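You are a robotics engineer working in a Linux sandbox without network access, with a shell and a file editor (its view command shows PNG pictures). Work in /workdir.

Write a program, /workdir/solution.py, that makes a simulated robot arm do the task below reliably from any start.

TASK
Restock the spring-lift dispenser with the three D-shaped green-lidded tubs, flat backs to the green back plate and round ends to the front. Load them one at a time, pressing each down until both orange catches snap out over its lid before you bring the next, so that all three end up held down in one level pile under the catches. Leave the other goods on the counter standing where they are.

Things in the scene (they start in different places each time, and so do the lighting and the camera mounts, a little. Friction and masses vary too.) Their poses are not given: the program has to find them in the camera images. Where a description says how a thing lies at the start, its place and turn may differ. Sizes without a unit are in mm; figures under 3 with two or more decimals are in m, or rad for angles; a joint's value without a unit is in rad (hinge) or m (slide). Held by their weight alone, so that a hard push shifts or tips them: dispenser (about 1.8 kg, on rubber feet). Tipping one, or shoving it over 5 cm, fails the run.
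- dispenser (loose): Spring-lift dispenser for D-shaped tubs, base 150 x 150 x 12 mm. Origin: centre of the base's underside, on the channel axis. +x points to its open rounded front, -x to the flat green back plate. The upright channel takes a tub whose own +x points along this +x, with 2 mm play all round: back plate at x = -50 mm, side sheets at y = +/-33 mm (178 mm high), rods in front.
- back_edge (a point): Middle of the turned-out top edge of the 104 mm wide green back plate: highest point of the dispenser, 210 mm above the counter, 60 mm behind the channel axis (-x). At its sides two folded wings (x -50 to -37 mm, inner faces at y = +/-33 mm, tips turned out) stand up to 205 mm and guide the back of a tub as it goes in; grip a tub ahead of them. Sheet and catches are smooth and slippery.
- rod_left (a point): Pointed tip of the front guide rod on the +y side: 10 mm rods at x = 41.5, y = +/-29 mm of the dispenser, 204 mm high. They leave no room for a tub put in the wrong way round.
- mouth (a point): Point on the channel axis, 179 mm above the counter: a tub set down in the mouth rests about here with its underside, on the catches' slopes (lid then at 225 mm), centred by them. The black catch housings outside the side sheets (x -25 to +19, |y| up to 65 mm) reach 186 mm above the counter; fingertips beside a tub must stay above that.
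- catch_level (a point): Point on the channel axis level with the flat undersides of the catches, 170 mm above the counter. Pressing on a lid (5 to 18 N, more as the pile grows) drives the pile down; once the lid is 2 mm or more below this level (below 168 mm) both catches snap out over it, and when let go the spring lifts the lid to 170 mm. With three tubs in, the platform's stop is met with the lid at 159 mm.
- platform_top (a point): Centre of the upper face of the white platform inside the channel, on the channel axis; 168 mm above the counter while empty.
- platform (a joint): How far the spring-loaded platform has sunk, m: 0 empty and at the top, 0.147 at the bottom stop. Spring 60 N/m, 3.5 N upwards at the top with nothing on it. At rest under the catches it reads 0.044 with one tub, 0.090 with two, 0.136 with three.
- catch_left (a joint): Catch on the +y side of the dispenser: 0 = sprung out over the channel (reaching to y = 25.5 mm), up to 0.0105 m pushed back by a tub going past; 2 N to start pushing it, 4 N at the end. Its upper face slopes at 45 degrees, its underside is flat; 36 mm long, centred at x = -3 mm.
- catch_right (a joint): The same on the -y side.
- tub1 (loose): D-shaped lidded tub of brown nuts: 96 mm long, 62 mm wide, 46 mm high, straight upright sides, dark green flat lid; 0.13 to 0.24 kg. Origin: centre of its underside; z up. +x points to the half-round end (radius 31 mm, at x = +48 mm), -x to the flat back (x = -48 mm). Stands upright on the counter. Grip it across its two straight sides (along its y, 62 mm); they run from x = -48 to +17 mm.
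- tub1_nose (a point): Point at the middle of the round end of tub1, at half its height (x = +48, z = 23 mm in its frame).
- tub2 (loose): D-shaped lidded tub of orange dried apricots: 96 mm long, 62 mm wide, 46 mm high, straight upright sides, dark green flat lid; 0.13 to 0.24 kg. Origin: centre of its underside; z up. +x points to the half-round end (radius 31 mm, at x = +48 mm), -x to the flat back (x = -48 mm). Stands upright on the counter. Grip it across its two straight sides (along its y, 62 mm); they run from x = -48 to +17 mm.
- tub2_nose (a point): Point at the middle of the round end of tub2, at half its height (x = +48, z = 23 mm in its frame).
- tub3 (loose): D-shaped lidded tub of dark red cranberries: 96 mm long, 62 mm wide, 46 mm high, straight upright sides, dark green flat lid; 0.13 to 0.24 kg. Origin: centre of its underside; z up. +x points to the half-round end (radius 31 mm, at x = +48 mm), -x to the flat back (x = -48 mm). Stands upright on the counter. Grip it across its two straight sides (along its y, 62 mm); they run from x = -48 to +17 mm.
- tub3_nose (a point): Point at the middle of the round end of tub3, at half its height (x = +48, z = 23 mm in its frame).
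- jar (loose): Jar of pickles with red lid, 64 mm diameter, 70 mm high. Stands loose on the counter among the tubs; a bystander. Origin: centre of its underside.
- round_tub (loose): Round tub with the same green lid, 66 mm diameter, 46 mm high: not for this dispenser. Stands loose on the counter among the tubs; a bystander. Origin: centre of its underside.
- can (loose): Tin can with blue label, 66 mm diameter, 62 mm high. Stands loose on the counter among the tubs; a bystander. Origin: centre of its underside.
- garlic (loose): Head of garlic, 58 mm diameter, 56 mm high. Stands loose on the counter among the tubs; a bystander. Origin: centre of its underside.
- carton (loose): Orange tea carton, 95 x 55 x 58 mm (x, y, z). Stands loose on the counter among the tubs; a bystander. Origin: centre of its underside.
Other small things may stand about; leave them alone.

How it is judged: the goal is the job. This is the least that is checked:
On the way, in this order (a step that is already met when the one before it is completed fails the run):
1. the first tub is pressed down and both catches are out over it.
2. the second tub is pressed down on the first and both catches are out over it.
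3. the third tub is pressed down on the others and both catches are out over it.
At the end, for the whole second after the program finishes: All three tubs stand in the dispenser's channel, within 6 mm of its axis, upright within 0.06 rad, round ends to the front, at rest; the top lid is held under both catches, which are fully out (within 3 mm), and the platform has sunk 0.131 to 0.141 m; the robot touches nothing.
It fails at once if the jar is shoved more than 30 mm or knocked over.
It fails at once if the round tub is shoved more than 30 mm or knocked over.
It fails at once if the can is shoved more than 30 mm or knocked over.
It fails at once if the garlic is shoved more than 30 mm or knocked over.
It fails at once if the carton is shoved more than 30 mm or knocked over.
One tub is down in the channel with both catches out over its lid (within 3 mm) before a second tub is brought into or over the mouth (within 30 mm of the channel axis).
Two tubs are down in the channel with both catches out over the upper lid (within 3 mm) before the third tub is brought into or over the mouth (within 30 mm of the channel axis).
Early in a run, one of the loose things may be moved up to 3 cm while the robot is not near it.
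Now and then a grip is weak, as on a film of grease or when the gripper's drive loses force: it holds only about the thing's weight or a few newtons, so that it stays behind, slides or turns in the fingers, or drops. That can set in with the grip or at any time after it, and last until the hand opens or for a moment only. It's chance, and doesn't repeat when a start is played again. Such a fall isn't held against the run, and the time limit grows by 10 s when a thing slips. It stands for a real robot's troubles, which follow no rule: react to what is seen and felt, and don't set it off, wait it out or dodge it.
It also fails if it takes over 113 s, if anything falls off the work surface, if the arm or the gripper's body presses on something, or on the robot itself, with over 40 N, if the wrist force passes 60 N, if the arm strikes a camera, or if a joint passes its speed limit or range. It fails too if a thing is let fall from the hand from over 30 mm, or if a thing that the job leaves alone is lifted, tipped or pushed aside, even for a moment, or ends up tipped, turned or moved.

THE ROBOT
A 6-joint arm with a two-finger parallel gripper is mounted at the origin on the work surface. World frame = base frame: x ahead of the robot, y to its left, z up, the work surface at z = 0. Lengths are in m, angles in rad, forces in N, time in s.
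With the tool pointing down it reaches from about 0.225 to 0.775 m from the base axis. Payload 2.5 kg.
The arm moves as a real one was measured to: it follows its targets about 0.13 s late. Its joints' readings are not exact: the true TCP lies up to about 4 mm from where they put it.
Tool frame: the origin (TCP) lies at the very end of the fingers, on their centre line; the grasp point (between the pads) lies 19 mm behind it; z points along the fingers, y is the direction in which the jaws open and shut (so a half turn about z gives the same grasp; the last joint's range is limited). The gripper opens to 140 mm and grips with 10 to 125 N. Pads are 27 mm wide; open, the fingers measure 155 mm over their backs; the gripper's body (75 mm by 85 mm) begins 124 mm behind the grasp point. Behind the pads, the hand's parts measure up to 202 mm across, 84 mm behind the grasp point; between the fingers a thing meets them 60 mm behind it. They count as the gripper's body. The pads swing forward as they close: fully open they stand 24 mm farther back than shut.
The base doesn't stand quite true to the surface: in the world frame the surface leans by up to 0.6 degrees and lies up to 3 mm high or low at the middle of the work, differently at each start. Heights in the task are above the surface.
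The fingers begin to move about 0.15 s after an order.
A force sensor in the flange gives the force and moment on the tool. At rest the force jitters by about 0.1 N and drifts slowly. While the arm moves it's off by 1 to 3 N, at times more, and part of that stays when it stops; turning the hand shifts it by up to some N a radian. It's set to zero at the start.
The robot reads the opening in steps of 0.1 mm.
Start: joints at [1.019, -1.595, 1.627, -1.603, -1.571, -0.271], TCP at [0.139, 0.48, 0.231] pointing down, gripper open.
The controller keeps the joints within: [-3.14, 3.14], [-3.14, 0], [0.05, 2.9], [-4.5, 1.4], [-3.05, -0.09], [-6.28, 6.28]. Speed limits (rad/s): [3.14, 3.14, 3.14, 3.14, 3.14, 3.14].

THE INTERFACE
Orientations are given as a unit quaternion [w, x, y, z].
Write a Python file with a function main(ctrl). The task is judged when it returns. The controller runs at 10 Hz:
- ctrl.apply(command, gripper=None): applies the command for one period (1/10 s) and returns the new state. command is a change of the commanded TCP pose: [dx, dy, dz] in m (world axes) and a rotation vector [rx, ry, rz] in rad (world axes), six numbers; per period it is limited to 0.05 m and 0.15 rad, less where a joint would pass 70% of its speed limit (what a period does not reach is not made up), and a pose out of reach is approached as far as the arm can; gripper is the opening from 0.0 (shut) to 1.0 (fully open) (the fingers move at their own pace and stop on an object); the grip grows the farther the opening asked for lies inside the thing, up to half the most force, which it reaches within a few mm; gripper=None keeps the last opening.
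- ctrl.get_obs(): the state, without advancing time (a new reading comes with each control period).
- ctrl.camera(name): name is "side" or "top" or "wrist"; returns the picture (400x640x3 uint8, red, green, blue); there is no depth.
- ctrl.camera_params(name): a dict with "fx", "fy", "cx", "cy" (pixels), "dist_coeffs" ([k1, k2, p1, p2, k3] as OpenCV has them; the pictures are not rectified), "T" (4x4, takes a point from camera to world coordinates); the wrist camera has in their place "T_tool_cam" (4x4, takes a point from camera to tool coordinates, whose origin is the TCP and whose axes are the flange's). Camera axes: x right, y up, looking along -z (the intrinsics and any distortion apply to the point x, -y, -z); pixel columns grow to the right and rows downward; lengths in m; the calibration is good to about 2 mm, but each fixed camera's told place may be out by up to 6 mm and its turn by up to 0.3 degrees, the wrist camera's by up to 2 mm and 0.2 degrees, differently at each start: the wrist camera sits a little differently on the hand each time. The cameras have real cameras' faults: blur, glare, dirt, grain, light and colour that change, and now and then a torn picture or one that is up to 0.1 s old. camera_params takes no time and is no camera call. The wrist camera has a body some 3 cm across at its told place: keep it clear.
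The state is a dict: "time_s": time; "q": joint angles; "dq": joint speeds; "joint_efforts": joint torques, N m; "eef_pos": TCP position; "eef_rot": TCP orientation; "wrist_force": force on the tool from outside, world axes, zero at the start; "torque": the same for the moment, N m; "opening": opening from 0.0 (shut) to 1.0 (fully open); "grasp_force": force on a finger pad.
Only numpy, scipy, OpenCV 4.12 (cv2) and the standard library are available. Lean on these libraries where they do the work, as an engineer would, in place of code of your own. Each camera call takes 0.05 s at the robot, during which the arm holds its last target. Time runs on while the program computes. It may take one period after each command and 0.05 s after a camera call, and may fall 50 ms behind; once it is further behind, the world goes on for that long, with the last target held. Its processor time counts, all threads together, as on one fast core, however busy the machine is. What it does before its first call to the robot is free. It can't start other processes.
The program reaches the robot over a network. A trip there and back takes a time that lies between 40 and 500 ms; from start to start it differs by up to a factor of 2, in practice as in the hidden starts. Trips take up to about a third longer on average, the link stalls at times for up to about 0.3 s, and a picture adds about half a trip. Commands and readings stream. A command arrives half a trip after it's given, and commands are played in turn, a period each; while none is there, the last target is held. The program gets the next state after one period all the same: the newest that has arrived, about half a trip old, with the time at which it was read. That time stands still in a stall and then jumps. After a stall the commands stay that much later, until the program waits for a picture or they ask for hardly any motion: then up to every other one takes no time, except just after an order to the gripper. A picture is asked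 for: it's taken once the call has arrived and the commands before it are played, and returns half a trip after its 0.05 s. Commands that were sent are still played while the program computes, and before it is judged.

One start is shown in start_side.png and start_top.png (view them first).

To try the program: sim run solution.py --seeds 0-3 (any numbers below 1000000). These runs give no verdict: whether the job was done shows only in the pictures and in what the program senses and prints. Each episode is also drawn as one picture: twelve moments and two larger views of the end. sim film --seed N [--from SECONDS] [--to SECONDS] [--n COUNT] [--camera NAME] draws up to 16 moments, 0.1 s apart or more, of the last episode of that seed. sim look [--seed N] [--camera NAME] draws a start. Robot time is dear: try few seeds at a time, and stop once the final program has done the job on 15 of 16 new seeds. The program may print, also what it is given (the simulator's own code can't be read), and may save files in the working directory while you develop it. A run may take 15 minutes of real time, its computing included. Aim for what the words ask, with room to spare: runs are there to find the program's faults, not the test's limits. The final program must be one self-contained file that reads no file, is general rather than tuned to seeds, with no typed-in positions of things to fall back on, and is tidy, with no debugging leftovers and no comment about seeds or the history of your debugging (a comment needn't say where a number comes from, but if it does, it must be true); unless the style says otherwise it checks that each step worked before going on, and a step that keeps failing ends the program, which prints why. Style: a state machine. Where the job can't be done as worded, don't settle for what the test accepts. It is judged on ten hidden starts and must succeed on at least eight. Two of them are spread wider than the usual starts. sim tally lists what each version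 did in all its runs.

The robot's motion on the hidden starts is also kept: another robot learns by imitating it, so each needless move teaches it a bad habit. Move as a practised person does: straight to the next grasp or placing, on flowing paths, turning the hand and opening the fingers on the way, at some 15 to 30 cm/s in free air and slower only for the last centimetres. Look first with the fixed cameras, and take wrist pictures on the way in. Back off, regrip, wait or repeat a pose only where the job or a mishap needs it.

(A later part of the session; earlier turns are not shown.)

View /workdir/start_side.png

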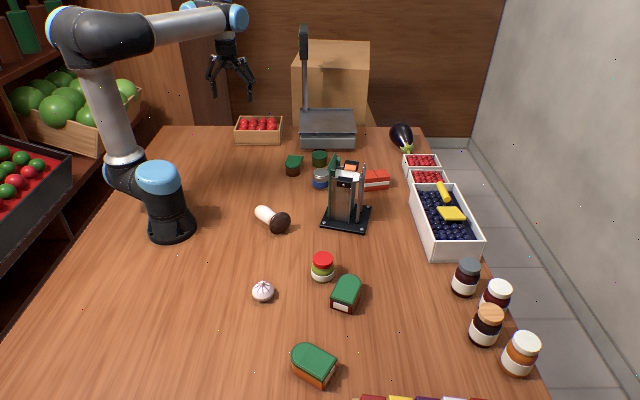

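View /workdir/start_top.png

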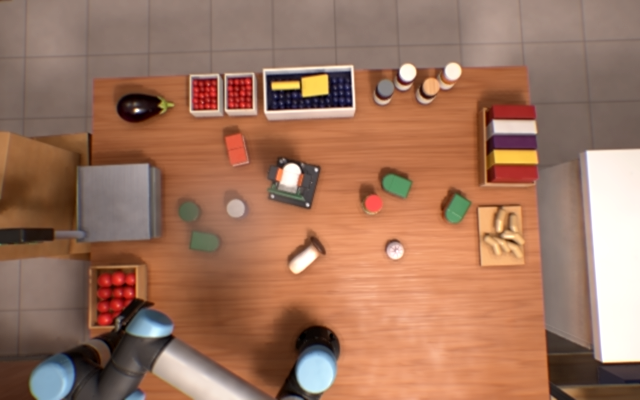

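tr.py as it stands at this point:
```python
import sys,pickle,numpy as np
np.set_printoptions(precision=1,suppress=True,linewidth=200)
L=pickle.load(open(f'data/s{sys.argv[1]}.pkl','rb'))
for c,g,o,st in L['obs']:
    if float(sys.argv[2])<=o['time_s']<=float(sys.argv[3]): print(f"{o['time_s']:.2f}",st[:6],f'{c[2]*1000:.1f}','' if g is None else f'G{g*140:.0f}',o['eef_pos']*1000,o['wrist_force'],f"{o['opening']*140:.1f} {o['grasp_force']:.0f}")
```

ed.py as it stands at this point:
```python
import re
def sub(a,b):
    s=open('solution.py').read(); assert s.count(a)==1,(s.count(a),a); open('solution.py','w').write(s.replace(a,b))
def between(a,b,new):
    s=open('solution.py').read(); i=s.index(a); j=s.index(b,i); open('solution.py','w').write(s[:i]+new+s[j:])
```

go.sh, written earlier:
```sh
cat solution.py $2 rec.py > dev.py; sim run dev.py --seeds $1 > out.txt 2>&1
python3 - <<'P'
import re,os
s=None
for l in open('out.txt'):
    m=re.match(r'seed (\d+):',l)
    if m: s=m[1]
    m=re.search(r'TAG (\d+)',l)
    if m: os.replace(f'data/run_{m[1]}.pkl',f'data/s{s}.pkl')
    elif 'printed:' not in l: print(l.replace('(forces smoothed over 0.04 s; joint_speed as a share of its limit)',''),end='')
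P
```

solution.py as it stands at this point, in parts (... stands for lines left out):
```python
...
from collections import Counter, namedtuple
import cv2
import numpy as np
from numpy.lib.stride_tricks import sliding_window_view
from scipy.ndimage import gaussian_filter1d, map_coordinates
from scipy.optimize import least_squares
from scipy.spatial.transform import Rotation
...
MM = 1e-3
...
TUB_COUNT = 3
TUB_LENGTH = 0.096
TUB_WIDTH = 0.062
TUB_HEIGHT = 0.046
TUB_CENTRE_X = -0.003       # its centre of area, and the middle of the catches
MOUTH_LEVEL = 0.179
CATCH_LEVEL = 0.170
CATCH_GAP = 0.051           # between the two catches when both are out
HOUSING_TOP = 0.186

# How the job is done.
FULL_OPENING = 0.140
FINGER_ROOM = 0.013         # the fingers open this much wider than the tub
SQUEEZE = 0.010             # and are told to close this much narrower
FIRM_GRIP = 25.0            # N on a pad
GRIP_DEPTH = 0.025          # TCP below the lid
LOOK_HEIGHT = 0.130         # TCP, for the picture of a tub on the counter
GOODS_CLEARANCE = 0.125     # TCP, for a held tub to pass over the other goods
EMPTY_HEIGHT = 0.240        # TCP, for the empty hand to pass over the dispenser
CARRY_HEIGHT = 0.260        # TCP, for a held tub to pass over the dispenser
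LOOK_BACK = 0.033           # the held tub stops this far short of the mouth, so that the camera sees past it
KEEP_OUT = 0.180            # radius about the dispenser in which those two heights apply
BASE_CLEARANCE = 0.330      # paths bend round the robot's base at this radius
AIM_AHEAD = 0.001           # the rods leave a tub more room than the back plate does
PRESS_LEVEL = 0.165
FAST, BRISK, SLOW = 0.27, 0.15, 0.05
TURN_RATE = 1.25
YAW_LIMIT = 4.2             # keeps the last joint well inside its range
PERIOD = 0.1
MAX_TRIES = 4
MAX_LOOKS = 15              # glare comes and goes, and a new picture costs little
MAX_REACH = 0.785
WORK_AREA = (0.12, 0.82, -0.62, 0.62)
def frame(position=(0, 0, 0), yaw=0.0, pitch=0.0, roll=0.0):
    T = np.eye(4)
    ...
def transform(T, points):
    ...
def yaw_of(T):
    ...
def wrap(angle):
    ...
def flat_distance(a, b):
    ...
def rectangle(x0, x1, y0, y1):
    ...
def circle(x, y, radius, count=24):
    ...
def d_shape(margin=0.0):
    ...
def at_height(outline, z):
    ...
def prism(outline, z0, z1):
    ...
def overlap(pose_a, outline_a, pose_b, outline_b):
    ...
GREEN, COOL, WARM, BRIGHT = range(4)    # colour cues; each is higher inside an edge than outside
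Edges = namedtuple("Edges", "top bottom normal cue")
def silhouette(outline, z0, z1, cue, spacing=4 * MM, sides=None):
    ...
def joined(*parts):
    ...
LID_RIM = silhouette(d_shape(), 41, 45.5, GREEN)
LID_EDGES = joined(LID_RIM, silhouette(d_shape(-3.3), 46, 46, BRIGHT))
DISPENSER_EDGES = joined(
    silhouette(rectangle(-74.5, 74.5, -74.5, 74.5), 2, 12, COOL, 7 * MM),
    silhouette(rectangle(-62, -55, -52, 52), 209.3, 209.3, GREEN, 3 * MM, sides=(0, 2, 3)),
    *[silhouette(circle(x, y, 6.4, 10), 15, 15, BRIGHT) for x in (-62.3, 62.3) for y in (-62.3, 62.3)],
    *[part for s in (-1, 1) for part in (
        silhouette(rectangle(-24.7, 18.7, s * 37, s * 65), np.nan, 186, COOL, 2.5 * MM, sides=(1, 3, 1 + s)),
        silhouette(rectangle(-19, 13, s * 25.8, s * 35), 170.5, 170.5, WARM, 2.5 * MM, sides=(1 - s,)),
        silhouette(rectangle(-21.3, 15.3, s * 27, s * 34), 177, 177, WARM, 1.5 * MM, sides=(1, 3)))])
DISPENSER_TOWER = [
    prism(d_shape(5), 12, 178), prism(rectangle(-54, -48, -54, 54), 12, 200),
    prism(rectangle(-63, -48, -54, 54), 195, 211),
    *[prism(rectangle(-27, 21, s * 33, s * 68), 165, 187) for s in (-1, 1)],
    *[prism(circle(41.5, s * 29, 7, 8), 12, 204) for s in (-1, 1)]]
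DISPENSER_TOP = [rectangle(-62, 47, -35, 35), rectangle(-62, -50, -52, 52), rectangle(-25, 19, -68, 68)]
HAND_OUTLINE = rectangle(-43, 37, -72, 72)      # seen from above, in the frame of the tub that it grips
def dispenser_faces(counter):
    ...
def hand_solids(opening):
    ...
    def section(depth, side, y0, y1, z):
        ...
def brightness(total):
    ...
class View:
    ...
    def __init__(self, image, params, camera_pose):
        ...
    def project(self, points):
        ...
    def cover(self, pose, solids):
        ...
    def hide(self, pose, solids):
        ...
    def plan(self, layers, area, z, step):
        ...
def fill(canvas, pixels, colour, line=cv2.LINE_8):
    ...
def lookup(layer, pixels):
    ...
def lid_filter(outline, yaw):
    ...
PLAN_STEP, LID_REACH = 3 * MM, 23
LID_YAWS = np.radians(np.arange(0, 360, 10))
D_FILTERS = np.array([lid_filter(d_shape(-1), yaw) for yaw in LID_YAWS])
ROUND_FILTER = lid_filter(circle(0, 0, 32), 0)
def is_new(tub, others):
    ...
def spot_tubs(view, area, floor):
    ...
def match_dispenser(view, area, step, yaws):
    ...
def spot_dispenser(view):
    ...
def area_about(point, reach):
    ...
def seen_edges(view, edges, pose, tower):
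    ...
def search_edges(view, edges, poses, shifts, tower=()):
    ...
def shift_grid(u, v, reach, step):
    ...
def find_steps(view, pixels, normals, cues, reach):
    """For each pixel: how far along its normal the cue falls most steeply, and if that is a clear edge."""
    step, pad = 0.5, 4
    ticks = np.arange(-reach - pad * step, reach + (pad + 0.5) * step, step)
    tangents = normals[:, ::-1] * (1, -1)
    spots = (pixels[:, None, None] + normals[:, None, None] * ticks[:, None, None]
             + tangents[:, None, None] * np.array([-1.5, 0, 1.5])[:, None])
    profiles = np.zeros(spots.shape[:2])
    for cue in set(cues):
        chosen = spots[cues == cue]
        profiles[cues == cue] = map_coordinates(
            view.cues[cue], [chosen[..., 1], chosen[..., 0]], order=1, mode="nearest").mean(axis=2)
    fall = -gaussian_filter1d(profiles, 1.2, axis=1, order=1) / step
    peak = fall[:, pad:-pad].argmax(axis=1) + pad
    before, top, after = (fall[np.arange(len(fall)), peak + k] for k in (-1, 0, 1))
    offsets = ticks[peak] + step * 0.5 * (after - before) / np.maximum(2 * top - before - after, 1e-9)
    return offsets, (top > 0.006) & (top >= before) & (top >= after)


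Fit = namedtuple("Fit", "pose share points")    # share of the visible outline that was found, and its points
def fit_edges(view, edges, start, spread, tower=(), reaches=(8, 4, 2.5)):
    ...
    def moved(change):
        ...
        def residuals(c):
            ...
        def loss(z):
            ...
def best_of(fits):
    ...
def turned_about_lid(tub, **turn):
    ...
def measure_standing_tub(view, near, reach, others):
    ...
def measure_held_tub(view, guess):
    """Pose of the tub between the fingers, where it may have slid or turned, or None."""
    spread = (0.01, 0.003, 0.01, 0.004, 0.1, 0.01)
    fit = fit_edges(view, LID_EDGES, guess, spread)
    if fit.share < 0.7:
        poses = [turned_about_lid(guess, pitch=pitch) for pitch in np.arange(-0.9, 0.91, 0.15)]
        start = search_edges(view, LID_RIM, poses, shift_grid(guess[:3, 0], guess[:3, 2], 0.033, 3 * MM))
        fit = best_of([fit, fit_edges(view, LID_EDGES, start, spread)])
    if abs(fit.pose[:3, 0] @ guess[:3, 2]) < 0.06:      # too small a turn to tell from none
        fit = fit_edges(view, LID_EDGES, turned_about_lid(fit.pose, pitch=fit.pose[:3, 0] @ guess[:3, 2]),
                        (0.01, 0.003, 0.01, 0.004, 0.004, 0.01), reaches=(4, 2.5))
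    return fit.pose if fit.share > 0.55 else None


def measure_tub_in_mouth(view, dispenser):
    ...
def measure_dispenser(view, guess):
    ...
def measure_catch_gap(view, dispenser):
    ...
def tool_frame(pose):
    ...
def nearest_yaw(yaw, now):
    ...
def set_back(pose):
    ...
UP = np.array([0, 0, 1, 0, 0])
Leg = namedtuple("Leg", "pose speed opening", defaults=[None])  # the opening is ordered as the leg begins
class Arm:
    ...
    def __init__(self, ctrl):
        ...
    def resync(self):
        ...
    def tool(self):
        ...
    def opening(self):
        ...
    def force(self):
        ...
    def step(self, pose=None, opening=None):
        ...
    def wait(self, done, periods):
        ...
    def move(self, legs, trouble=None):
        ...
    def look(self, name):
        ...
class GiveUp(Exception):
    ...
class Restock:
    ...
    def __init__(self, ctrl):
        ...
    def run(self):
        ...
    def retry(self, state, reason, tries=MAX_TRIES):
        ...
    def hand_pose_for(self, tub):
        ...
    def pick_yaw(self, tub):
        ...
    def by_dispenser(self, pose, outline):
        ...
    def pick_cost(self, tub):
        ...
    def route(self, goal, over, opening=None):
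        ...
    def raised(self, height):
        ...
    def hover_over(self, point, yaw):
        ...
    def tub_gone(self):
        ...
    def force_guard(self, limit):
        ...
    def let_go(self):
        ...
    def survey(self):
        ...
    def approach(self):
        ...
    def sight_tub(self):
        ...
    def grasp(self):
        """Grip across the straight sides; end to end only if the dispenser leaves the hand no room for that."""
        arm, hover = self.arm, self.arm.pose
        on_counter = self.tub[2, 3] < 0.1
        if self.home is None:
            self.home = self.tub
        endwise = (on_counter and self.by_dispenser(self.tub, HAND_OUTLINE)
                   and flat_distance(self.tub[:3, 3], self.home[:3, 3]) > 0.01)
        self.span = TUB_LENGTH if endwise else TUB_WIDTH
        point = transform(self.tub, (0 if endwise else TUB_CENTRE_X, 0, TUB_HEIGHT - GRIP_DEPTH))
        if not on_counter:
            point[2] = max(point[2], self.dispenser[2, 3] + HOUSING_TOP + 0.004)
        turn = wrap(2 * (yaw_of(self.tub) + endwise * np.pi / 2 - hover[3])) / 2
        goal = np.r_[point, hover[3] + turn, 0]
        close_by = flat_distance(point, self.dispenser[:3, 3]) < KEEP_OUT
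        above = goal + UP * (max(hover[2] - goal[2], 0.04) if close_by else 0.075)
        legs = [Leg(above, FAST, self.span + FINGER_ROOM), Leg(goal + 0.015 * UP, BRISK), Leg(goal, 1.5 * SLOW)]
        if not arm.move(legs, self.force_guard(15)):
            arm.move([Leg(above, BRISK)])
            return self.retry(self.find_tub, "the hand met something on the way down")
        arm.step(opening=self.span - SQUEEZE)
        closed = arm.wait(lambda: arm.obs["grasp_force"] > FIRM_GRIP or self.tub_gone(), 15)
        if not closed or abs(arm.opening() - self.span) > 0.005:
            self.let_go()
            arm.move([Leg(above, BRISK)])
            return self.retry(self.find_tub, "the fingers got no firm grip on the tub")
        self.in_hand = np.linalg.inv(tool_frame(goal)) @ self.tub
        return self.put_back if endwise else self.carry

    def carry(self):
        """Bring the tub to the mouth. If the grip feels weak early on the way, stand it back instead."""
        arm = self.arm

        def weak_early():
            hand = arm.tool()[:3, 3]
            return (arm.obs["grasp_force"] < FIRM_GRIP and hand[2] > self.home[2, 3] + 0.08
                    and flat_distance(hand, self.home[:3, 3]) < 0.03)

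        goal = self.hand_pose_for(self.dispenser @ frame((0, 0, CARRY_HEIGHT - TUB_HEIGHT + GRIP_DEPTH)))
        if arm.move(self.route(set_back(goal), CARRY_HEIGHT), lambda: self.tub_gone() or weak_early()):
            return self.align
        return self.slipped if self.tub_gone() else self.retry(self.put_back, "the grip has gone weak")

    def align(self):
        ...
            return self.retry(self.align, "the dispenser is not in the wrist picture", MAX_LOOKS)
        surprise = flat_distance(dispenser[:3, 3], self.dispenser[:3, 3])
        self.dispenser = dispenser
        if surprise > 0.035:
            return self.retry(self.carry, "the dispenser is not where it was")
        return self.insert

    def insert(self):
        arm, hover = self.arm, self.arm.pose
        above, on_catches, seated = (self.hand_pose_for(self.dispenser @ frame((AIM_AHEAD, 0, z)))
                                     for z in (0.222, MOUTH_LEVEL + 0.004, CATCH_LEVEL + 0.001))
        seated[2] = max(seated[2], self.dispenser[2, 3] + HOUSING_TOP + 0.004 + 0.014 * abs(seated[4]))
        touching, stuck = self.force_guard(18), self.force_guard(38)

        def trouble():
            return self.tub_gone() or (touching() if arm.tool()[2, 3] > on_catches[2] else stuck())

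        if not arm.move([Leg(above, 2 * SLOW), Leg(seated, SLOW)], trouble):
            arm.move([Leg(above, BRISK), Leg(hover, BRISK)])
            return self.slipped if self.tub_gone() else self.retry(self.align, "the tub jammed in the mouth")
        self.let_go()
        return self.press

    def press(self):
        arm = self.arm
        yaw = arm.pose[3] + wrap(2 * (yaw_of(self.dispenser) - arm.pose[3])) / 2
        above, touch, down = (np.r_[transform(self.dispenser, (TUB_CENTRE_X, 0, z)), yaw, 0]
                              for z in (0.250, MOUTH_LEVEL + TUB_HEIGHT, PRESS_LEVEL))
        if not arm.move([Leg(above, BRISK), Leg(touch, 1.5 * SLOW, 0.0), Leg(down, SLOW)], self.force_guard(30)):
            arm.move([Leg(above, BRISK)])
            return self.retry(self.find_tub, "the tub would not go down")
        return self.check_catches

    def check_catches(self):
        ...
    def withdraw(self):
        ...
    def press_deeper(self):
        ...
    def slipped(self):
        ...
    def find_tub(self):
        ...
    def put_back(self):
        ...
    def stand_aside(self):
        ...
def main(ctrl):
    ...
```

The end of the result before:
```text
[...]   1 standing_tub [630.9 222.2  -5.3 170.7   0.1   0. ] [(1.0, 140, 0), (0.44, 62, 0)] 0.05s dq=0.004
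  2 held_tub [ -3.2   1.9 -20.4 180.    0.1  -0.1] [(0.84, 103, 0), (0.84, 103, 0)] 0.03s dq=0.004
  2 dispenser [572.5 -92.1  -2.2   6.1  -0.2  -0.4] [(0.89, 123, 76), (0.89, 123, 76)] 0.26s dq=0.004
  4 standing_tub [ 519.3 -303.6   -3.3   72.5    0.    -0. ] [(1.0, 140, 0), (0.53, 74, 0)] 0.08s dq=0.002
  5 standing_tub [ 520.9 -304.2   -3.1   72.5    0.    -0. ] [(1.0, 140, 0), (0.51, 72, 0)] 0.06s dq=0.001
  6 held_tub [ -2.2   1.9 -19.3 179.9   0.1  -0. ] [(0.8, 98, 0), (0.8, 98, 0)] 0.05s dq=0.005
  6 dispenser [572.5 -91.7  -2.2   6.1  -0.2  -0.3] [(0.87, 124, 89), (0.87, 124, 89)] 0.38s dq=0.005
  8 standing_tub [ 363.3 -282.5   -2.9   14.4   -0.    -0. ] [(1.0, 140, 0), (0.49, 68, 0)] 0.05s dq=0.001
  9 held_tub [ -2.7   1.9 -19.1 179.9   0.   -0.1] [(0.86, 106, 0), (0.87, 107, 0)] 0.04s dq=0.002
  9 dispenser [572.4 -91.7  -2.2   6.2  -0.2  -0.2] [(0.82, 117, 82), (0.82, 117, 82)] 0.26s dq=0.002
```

```bash
cd /workdir; python3 tr.py 16 31.3 40.5 | cut -c1-80 | awk 'NR%2'; python3 tr.py 26 9.6 11.6;  python3 tr.py 26 35.6 36.4; python3 tr.py 26 0 50 | awk '$NF<50 && $NF>10 && ($2=="carry"||$2=="insert"||$2=="align")' | head -20; python3 show.py 28 >/dev/null
```

View /workdir/m.png

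```text
31.60 grasp -0.0  [ 417.  -131.   243.7] [ 0.3 -0.3  0.3] 75.0 0
31.80 grasp -5.0 G75 [ 417.  -131.   243.7] [ 0.4 -0.6  0.3] 75.0 0
32.00 grasp -13.3  [ 418.  -131.4  241.9] [ 0.4 -1.1  1.4] 75.0 0
32.20 grasp -15.0  [ 419.8 -132.1  228.5] [ 0.9 -1.5  1.9] 75.0 0
32.40 grasp -15.0  [ 420.5 -132.4  202. ] [ 0.7 -1.   0.6] 75.0 0
32.60 grasp -15.0  [ 420.6 -132.4  172.3] [-0.8  0.1  1.9] 75.0 0
32.80 grasp -15.0  [ 420.6 -132.4  142.3] [-0.  -1.5  1.2] 75.0 0
33.00 grasp -14.9  [ 420.6 -132.4  112.3] [-0.9 -0.5  1.4] 75.0 0
33.20 grasp -11.9  [ 420.6 -132.4   82.4] [-0.1 -1.8  0.8] 75.0 0
33.40 grasp -5.0  [ 420.5 -132.4   53.7] [-0.2 -1.   0.3] 75.0 0
33.60 grasp -0.5  [ 420.4 -132.2   32.6] [0.8 0.3 0.3] 75.0 0
33.80 grasp 0.0 G52 [ 420.3 -132.3   24. ] [-0.7 -0.8  0.3] 75.0 0
34.00 grasp 0.0  [ 420.4 -132.3   22.5] [-0.4 -0.6  0.4] 75.0 0
34.20 grasp 0.0  [ 420.8 -132.5   23. ] [-2.3  1.5 12. ] 59.6 62
34.40 carry 5.7  [ 420.5 -132.4   22.5] [ 0.1 -0.2  0. ] 61.7 8
34.60 carry 21.3  [ 420.3 -132.3   23.9] [ 0.6  0.3 -0.5] 61.8 4
34.80 carry 27.0  [ 420.3 -132.2   41.6] [-1.4  1.1 -1.8] 61.8 3
35.00 carry 16.2  [ 420.8 -132.6   85.3] [ 0.4 -1.  -2.2] 52.0 0
35.20 find_t 0.8  [ 421.1 -132.8  136.8] [-0.3  1.9 -0.2] 52.0 0
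35.40 find_t 13.5  [ 420.7 -132.5  163.6] [ 1.  -0.5 -1. ] 52.0 0
35.60 find_t 19.5  [ 420.3 -132.2  173.5] [-0.3 -0.3 -1. ] 52.0 0
35.80 find_t 4.8  [ 420.6 -132.5  203.3] [ 0.9 -0.2 -0.8] 52.0 0
36.00 find_t 0.0  [ 421.  -132.8  234.3] [1.2 0.5 1. ] 64.0 0
36.20 find_t 0.0  [ 421.1 -132.8  243.1] [ 0.4 -0.5 -0. ] 75.0 0
36.73 grasp -2.9  [ 421.  -132.8  243.7] [ 0.2  0.  -0.3] 75.0 0
36.93 grasp -11.6  [ 420.9 -132.7  242.9] [-0.2 -0.5  0.2] 75.0 0
37.13 grasp -15.0  [ 420.3 -132.6  233.6] [0.7 0.1 1.3] 75.0 0
37.33 grasp -15.0  [ 419.7 -132.4  209.6] [ 0.7 -0.8 -0.1] 75.0 0
37.53 grasp -15.0  [ 419.7 -132.3  180. ] [ 1.1 -0.4  0.7] 75.0 0
37.69 grasp -15.0  [ 419.7 -132.3  156.4] [-0.6  0.9  1.9] 75.0 0
37.93 grasp -15.0  [ 419.3 -132.1  122.6] [-0.3 -0.9 -1.2] 75.0 0
38.13 grasp -13.2  [ 419.8 -132.4  110.5] [-0.1  0.3  1.2] 75.0 0
38.33 grasp -7.1  [ 419.7 -132.3   82.6] [-1.   0.2  0.4] 75.0 0
38.53 grasp -1.4  [ 419.6 -132.3   53.8] [-0.1 -0.1 -0.1] 75.0 0
38.73 grasp 0.0 G52 [ 419.5 -132.2   32.3] [-1.2 -0.3 -0.1] 75.0 0
38.93 grasp 0.0  [ 419.4 -132.2   23.1] [-0.1 -0.5 -0.1] 75.0 0
39.13 grasp 0.0  [ 419.9 -132.4   22.1] [-2.4  1.8 12.4] 59.6 61
39.33 carry 5.7  [ 419.9 -132.4   22.1] [-2.6  2.5 15.4] 59.6 62
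39.53 carry 21.3  [ 419.7 -132.3   22.3] [ 0.5 -0.9 -1.7] 59.5 63
39.73 carry 27.0  [ 419.2 -132.    33.5] [ 0.4 -0.7 -4.9] 59.5 63
39.93 carry 27.0  [ 419.6 -132.3   71.6] [ 0.3  0.5 -4. ] 59.5 63
40.13 carry 26.1  [ 419.9 -132.6  123.9] [-0.  -1.2 -3.1] 59.5 63
40.33 carry 13.3  [ 420.  -132.6  177.9] [ 1.2 -0.2 -3.2] 59.5 63
9.68 insert -1.7  [500.9 -71.7 201.2] [ 0.   0.5 -1.9] 59.4 63
9.78 insert -0.5  [501.1 -72.  197.4] [-1.1  0.6  8.1] 59.4 64
9.88 insert -0.0  [501.5 -72.  194.9] [-0.6  0.2 10.2] 59.4 64
9.97 insert 0.0 G75 [501.6 -72.1 193.3] [-0.7 -0.  14. ] 59.4 64
10.07 insert 0.0  [501.8 -72.2 193.1] [-2.8 -0.2 19.6] 59.4 65
10.18 press 0.5  [501.8 -72.3 193.1] [-3.2 -0.4 20.3] 59.4 65
10.28 press 3.1  [501.1 -71.8 191.8] [ 0.2 -0.5 -0.8] 73.9 0
10.38 press 7.5  [501.  -71.8 191.6] [ 0.3 -0.2 -0.2] 75.0 0
10.47 press 11.8  [500.9 -71.7 192.5] [ 0.5 -0.2 -0.2] 75.0 0
10.57 press 13.5  [500.8 -71.6 196.1] [ 0.4  1.  -1.5] 75.0 0
10.68 press 9.6  [500.7 -71.5 203.6] [ 0.1  1.  -1.9] 75.0 0
10.78 press 2.9 G0 [500.5 -71.2 214.7] [-0.6 -0.2 -1.3] 75.0 0
10.88 press -3.3  [500.4 -70.9 226.7] [ 0.2 -0.8 -1.3] 75.0 0
10.97 press -6.6  [500.2 -70.7 235.3] [-1.1  0.4 -0.6] 75.0 0
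11.07 press -6.4  [500.1 -70.5 238.3] [0.5 0.3 0.1] 58.9 0
11.18 press -5.7  [500.  -70.4 235.8] [ 1.2  1.2 -1. ] 33.9 0
11.28 press -5.1  [500.  -70.3 230.3] [-0.3  0.5 -1. ] 8.9 0
11.38 press -5.0  [500.  -70.3 224.2] [-2.4 -0.5  6.5] 0.0 5
11.47 press -5.0  [500.5 -70.6 219.5] [-0.8  0.9  3.1] -0.0 1
11.57 press -5.0  [500.1 -70.3 213.5] [-1.3  1.   5.3] 0.0 2
35.62 insert -4.8  [507.  -71.3 212.2] [ 0.1  0.9 -1.8] 59.4 63
35.73 insert -3.7  [507.  -71.3 207.2] [-0.1  0.9 -1.5] 59.4 63
35.83 insert -2.3  [507.1 -71.3 202.3] [-1.1  0.9 -2. ] 59.4 63
35.92 insert -0.9  [507.4 -71.6 198.2] [-2.4  0.2 12.4] 59.4 64
36.02 insert -0.1  [507.9 -71.8 195.5] [-0.2 -0.1 16. ] 59.4 64
36.12 insert 0.0 G75 [508.1 -71.9 193.6] [-1.5 -2.1 25. ] 59.4 65
36.23 insert 0.0  [507.8 -71.7 192. ] [ 2.  -0.3  0.4] 59.4 63
36.33 press 0.5  [507.4 -71.6 190.9] [ 1.  -1.2  1. ] 59.4 64
19.25 carry 4.2  [ 546.1 -262.4  233.8] [ 0.6 -1.1 -3.1] 60.8 30
19.35 carry 1.2  [ 545.3 -250.1  244.6] [ 0.6  0.  -4.3] 60.9 27
19.45 carry 0.0  [ 544.4 -236.5  252.6] [-1.3 -0.5 -4.8] 60.9 26
19.55 carry 0.0  [ 543.3 -221.4  257. ] [ 0.4  0.4 -1.7] 60.9 26
19.65 carry 0.0  [ 542.2 -205.1  258.8] [ 0.5  0.6 -1.8] 60.9 26
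19.75 carry 0.0  [ 541.  -188.2  259.2] [-0.3 -0.3 -3.4] 60.9 26
19.85 carry 0.0  [ 539.9 -171.1  259.4] [ 1.7 -2.4 -1.5] 60.9 26
19.95 carry 0.0  [ 538.7 -154.1  259.4] [ 2.8 -0.6 -3.5] 60.9 26
20.05 carry 0.0  [ 537.6 -137.1  259.4] [-0.8  0.7 -1.3] 60.9 26
20.15 carry 0.0  [ 536.4 -120.1  259.4] [-0.4  1.6 -1.9] 60.9 26
20.25 carry 0.0  [ 535.2 -103.4  259.4] [ 2.  -0.2 -0.8] 60.9 26
20.35 carry 0.0  [534.2 -88.4 259.4] [-0.8 -1.1 -2.4] 60.9 26
20.45 carry 0.0  [533.4 -77.  259.5] [ 0.3  0.8 -2.3] 60.9 26
20.55 align 0.0  [532.9 -70.2 259.4] [-0.6  0.5 -2.1] 60.9 26
20.65 align 0.0  [532.6 -67.2 259.4] [-0.1 -0.  -2.5] 60.9 26
21.22 insert -0.2  [532.5 -66.2 259.3] [-0.1  0.1 -2.6] 60.9 26
21.32 insert -1.2  [532.5 -66.2 259.3] [ 0.2  0.2 -2.6] 60.9 26
21.42 insert -2.9  [532.4 -66.3 259.3] [ 0.  -0.  -2.4] 60.9 26
21.52 insert -4.6  [531.8 -66.4 258.8] [-0.4  0.2 -2.2] 60.9 26
21.62 insert -5.5  [529.7 -66.8 257.2] [ 0.5  0.  -2.7] 60.9 26
```

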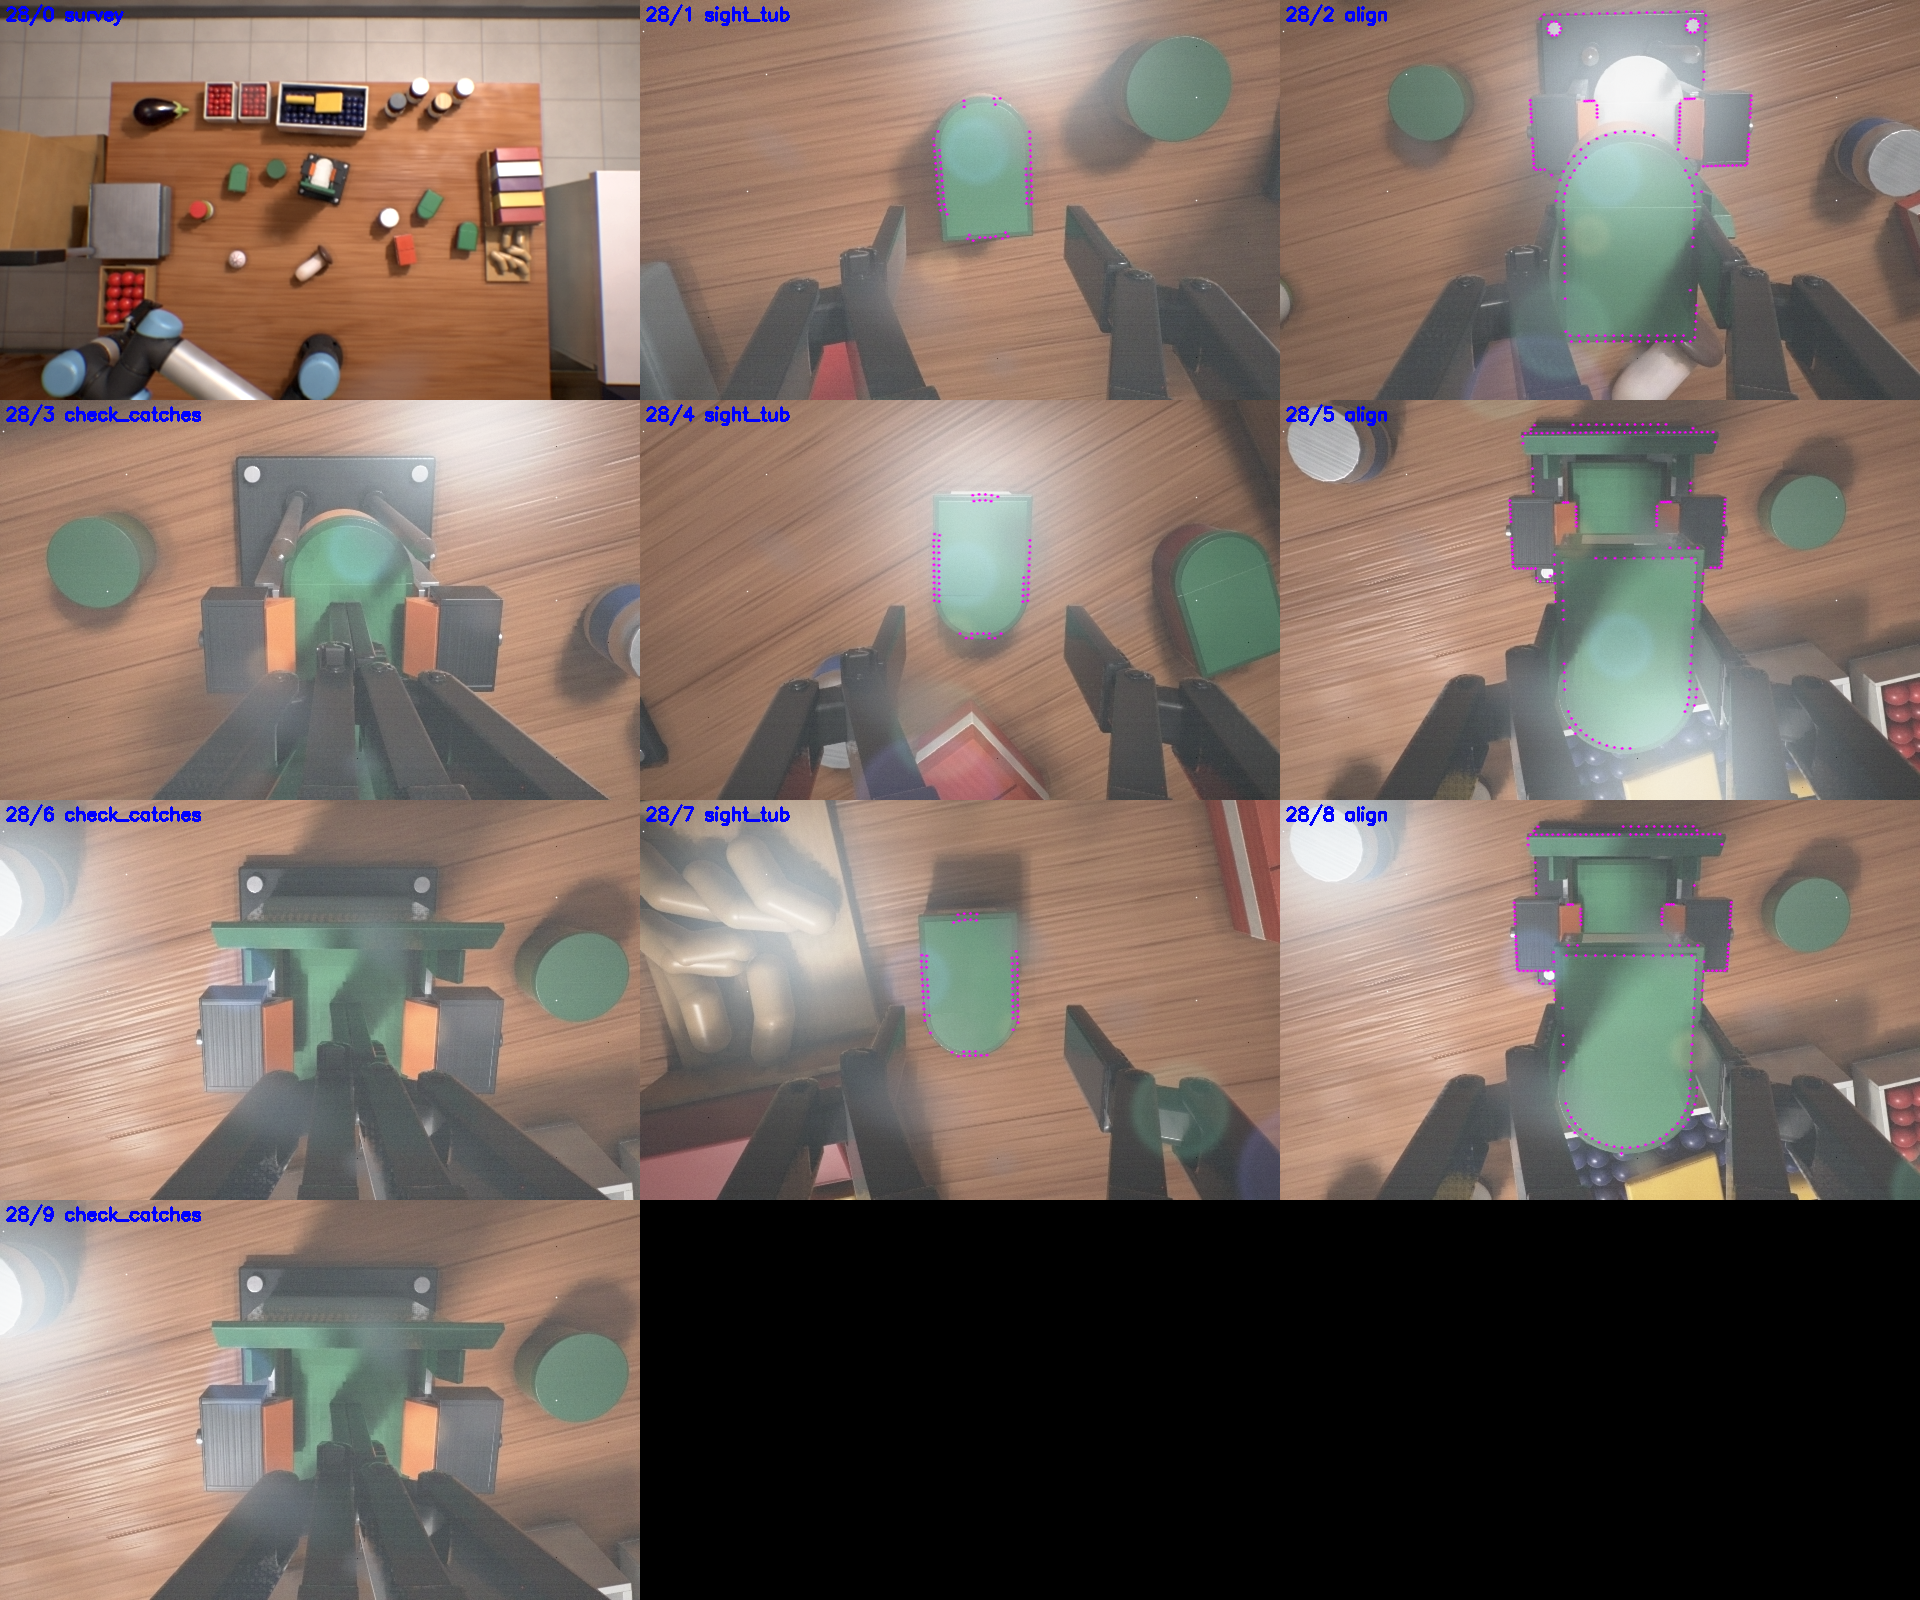

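```bash
cd /workdir; python3 - <<'E'
from ed import *
between('    def insert','            arm.move([Leg(above, BRISK), Leg(hover','''    def insert(self):
        """Lower the tub between the guides and leave it on the catches' slopes, which centre it."""
        arm, hover = self.arm, self.arm.pose
        above, seated = (self.hand_pose_for(self.dispenser @ frame((AIM_AHEAD, 0, z)))
                         for z in (DISPENSER_HEIGHT + 0.012, MOUTH_LEVEL - 0.001))
        seated[2] = max(seated[2], self.dispenser[2, 3] + FINGERTIP_FLOOR + 0.014 * abs(seated[4]))
        pushing = self.force_guard(18)

        def trouble():
            return self.tub_gone() or (pushing() and arm.tool()[2, 3] > seated[2] + 0.005)

        if not arm.move([Leg(above, 2 * SLOW), Leg(seated, SLOW)], trouble):
''')
sub('HOUSING_TOP = 0.186\n','DISPENSER_HEIGHT = 0.210\n')
sub('HOUSING_TOP + 0.004','FINGERTIP_FLOOR')
sub('PRESS_LEVEL = ','FINGERTIP_FLOOR = 0.190     # TCP beside a tub in the mouth: above the catch housings\nPRESS_LEVEL = ')
sub('for z in (0.250, MOUTH_LEVEL + TUB_HEIGHT, PRESS_LEVEL))','for z in (lid + 0.032, lid + 0.007, PRESS_LEVEL))')
sub('''        arm = self.arm
        yaw = arm.pose[3] + wrap(2''','''        """Rise over the lid, shut the fingers, and press the pile below the catches."""
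        arm, lid = self.arm, MOUTH_LEVEL + TUB_HEIGHT
        yaw = arm.pose[3] + wrap(2''')
sub('top > 0.006','top > 0.0045')
sub('''reaches=(4, 2.5))
    return fit.pose if fit.share > 0.55 else None''','''reaches=(4, 2.5))
    as_gripped = np.linalg.norm(fit.pose[:3, 3] - guess[:3, 3]) < 0.004
    return fit.pose if fit.share > (0.4 if as_gripped else 0.55) else None''')
sub('FIRM_GRIP = 25.0','FIRM_GRIP = 20.0')
E
cat > ov2.py <<'E'

# test wrapper: loosens the fingers once per tub, at a different point each time
_job=[None]; _i0=Restock.__init__
def _i(self,c): _i0(self,c); _job[0]=self
Restock.__init__=_i
_s0=Arm.step; _inj=dict(done=set(),n=0)
def _s(self,pose=None,opening=None):
    j=_job[0]; st=_LOG.get('st'); k=j.loaded; mode=MODES[k]
    d=flat_distance(self.pose,j.dispenser[:3,3])
    if k not in _inj['done'] and ((mode=='mid' and st=='carry' and d<.21 and self.pose[2]>.2) or (mode=='near' and st=='carry' and d<.13) or (mode=='hover' and st=='align') or (mode=='ins' and st=='insert' and self.pose[2]<.243)):
        _inj['done'].add(k); _inj['n']=5; opening=0.064; print('inject',mode)
    elif _inj['n']:
        _inj['n']-=1
        if not _inj['n']: opening=0.052
    _s0(self,pose,opening)
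    if mode=='weak' and k not in _inj['done']:
        if st=='carry': self.obs=dict(self.obs,grasp_force=12.)
        if st=='put_back': _inj['done'].add(k)
Arm.step=_s
E
(cat ov2.py; echo "MODES=['weak','ins','hover']")>ov3.py; bash go.sh 3 ov3.py; (cat ov2.py; echo "MODES=['mid','mid','hover']")>ov3.py; bash go.sh 4 ov3.py; python3 show.py 3 4
```

```text
seed 3: stopped at 67.53 s: the program stopped with an error, or used up its computing time (67.53 s, 1.83 s of it while the program computed)
  peaks : {'wrist_N': 28.73, 'joint_speed': 0.62}
    Traceback (most recent call last):
      File "/workdir/dev.py", line 947, in main
        try: _main(_C(ctrl))
             ~~~~~^^^^^^^^^^
      File "/workdir/dev.py", line 898, in main
        job.run()
        ~~~~~~~^^
      File "/workdir/dev.py", line 943, in _run
        _LOG['st']=state.__name__; tr.append(f"{state.__name__}@{_now[0]:.1f}"); state=state()
                                                                                       ~~~~~^^
      File "/workdir/dev.py", line 834, in withdraw
        self.arm.move([Leg(self.raised(CATCH_LEVEL + 0.002), SLOW), Leg(self.raised(EMPTY_HEIGHT), BRISK)])
        ~~~~~~~~~~~~~^^^^^^^^^^^^^^^^^^^^^^^^^^^^^^^^^^^^^^^^^^^^^^^^^^^^^^^^^^^^^^^^^^^^^^^^^^^^^^^^^^^^^^
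      File "/workdir/dev.py", line 570, in move
        self.step(pose, orders.pop(0)[1] if orders and t >= orders[0][0] else None)
        ~~~~~~~~~^^^^^^^^^^^^^^^^^^^^^^^^^^^^^^^^^^^^^^^^^^^^^^^^^^^^^^^^^^^^^^^^^^
      File "/workdir/dev.py", line 908, in _s
        j=_job[0]; st=_LOG.get('st'); k=j.loaded; mode=MODES[k]
                                                       ~~~~~^^^
    IndexError: list index out of range
    5.7 s: the grip has gone weak
    20.9 s: tub 1 is under both catches
    inject ins
    31.3 s: the tub slipped out of the hand
    36.1 s: tub 2 is under both catches
    inject hover
    45.3 s: the tub slipped out of the hand
    50.6 s: the tub has shifted too far in the fingers
    67.4 s: tub 3 is under both catches
seed 3 drawn, picture: /workdir/pics/film_23_3.png
1 run
seed 4: ran (76.38 s, 0.64 s of it while the program computed)
  peaks : {'wrist_N': 13.86, 'joint_speed': 0.47}
    inject mid
    7.0 s: the tub slipped out of the hand
    8.6 s: the tub is not below the hand
    26.4 s: tub 1 is under both catches
    inject mid
    34.6 s: the tub slipped out of the hand
    35.9 s: the tub is not below the hand
    45.5 s: the tub is not in the wrist picture
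    55.3 s: the tub is not in the wrist picture
    65.1 s: the tub is not in the wrist picture
    Stopped with 1 of 3 tubs loaded: the tub is not in the wrist picture
seed 4 drawn, picture: /workdir/pics/film_24_4.png
1 run
3 survey@0.0 approach@0.0 sight_tub@2.2 grasp@2.4 carry@4.6 put_back@5.7 find_tub@8.9 grasp@10.1 carry@12.3 align@15.0 insert@15.2 press@17.7 check_catches@20.3 approach@20.5 sight_tub@23.1 grasp@23.3 carry@25.5 align@27.8 insert@28.0 slipped@31.3 find_tub@31.3 press@32.2 check_catches@35.5 approach@35.8 sight_tub@38.2 grasp@38.4 carry@40.7 align@42.9 insert@43.1 slipped@45.3 find_tub@45.3 grasp@46.2 carry@48.9 align@50.1 put_back@50.3 find_tub@55.4 grasp@57.0 carry@59.3 align@61.5 insert@61.7 press@64.3 check_catches@66.9 withdraw@67.0
  1 standing_tub [430.  337.9  -1.2  99.6  -0.    0. ] [(0.99, 139, 0), (0.48, 67, 0)] 0.05s dq=0.003
  2 standing_tub [428.1 337.6  -1.1  99.4  -0.    0. ] [(0.98, 137, 0), (0.46, 65, 0)] 0.08s dq=0.003
  3 held_tub [  2.7   0.9 -22.    0.    0.   -0. ] [(0.81, 100, 0), (0.81, 100, 0)] 0.05s dq=0.004
  3 dispenser [606.9 -72.3   0.3   3.   -0.6   0.2] [(0.87, 120, 59), (0.86, 119, 58)] 0.30s dq=0.004
  4 catch_gap 0.05025 [] 0.00s dq=0.003
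  5 standing_tub [ 422.4 -332.6   -3.    76.5    0.1    0. ] [(0.93, 129, 0), (0.47, 66, 0)] 0.07s dq=0.003
  6 held_tub [  2.8   1.  -21.7  -0.1   0.1  -0. ] [(0.83, 102, 0), (0.82, 102, 0)] 0.05s dq=0.002
  6 dispenser [606.9 -71.8  -0.2   2.9  -0.6   0.3] [(0.78, 104, 44), (0.78, 104, 45)] 0.34s dq=0.002
  7 tub_in_mouth [607.6 -75.2 174.9   3.4  -3.    3.7] [(0.58, 81, 0), (0.54, 76, 0)] 0.61s dq=0.005
  7 dispenser [606.7 -71.4  -0.2   2.9  -0.8   0.3] [(0.86, 137, 77), (0.62, 101, 39)] 0.28s dq=0.005
  8 catch_gap 0.05025 [] 0.00s dq=0.005
  9 standing_tub [ 554.8 -334.2   -1.9   90.9    0.     0.1] [(0.96, 135, 0), (0.41, 57, 0)] 0.06s dq=0.003
  10 held_tub [  3.1   1.5 -25.   -0.1  -0.1   0. ] [(0.76, 107, 0), (0.79, 110, 0)] 0.04s dq=0.012
  10 dispenser [607.5 -71.6   0.3   2.9  -0.6   0.3] [(0.75, 101, 42), (0.77, 104, 45)] 0.23s dq=0.012
  11 tub_in_mouth [572.4 -70.5 198.9   4.   34.4   2. ] [(0.76, 106, 0), (0.62, 87, 0)] 0.67s dq=0.003
  11 dispenser [606.6 -71.4  -0.3   2.9  -0.6   0.3] [(0.88, 114, 54), (0.88, 114, 54)] 0.32s dq=0.003
  12 held_tub [ -8.7   2.3 -20.5  -1.   34.2   1.5] [(0.94, 120, 0), (0.9, 112, 0)] 0.03s dq=0.003
  13 standing_tub [ 556.4 -334.5   -1.9   92.3    0.     0.1] [(0.94, 131, 0), (0.42, 59, 0)] 0.06s dq=0.003
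  14 held_tub [  3.2   1.  -21.2  -0.   -0.    0.1] [(0.8, 99, 0), (0.78, 96, 0)] 0.04s dq=0.004
  14 dispenser [606.9 -71.6  -0.3   2.8  -0.6   0.3] [(0.76, 101, 42), (0.77, 103, 44)] 0.30s dq=0.004
  15 catch_gap 0.05025 [] 0.00s dq=0.002
4 survey@0.0 approach@0.0 sight_tub@2.2 grasp@2.4 carry@4.8 slipped@7.0 find_tub@7.0 stand_aside@8.1 survey@11.1 approach@11.1 sight_tub@14.7 grasp@14.9 carry@17.1 align@20.4 insert@20.6 press@23.2 check_catches@25.8 approach@26.0 sight_tub@29.3 grasp@29.5 carry@31.7 slipped@34.6 find_tub@34.6 stand_aside@35.5 survey@39.1 approach@39.1 sight_tub@43.7 stand_aside@45.1 survey@48.9 approach@48.9 sight_tub@53.5 stand_aside@54.9 survey@58.7 approach@58.7 sight_tub@63.3 stand_aside@64.8 survey@68.5 approach@68.5 sight_tub@73.1
  1 standing_tub [412.7 291.7   0.1  88.2  -0.    0. ] [(1.0, 140, 0), (0.56, 79, 0)] 0.05s dq=0.003
  2 standing_tub None [] 0.01s dq=0.005
  6 standing_tub [603.8 400.6  -1.  177.5  -0.   -0. ] [(1.0, 140, 0), (0.47, 66, 0)] 0.05s dq=0.004
  7 held_tub [  -2.3    0.8  -20.1 -179.9   -0.1    0. ] [(0.93, 118, 0), (0.93, 118, 0)] 0.05s dq=0.003
  7 dispenser [591.5  92.9  -0.5 -13.    0.    0.1] [(0.92, 132, 94), (0.93, 133, 95)] 0.27s dq=0.003
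  8 catch_gap 0.051500000000000004 [] 0.00s dq=0.002
  9 standing_tub [ 456.4 -412.9    1.3  -44.5   -0.1    0. ] [(1.0, 140, 0), (0.49, 69, 0)] 0.07s dq=0.003
  10 tub_in_mouth None [(0.42, 59, 0), (0.31, 43, 0)] 0.53s dq=0.002
  10 standing_tub None [(0.31, 43, 0), (0.28, 39, 0)] 0.18s dq=0.002
  14 standing_tub None [] 0.00s dq=0.004
  15 standing_tub None [] 0.01s dq=0.004
  16 standing_tub None [] 0.01s dq=0.005
  20 standing_tub None [] 0.00s dq=0.004
  21 standing_tub None [] 0.00s dq=0.007
  22 standing_tub None [] 0.01s dq=0.003
  26 standing_tub None [] 0.00s dq=0.004
  27 standing_tub None [] 0.00s dq=0.004
  28 standing_tub None [] 0.01s dq=0.003
  32 standing_tub None [] 0.00s dq=0.002
  33 standing_tub None [] 0.00s dq=0.005
  34 standing_tub None [] 0.01s dq=0.005
```

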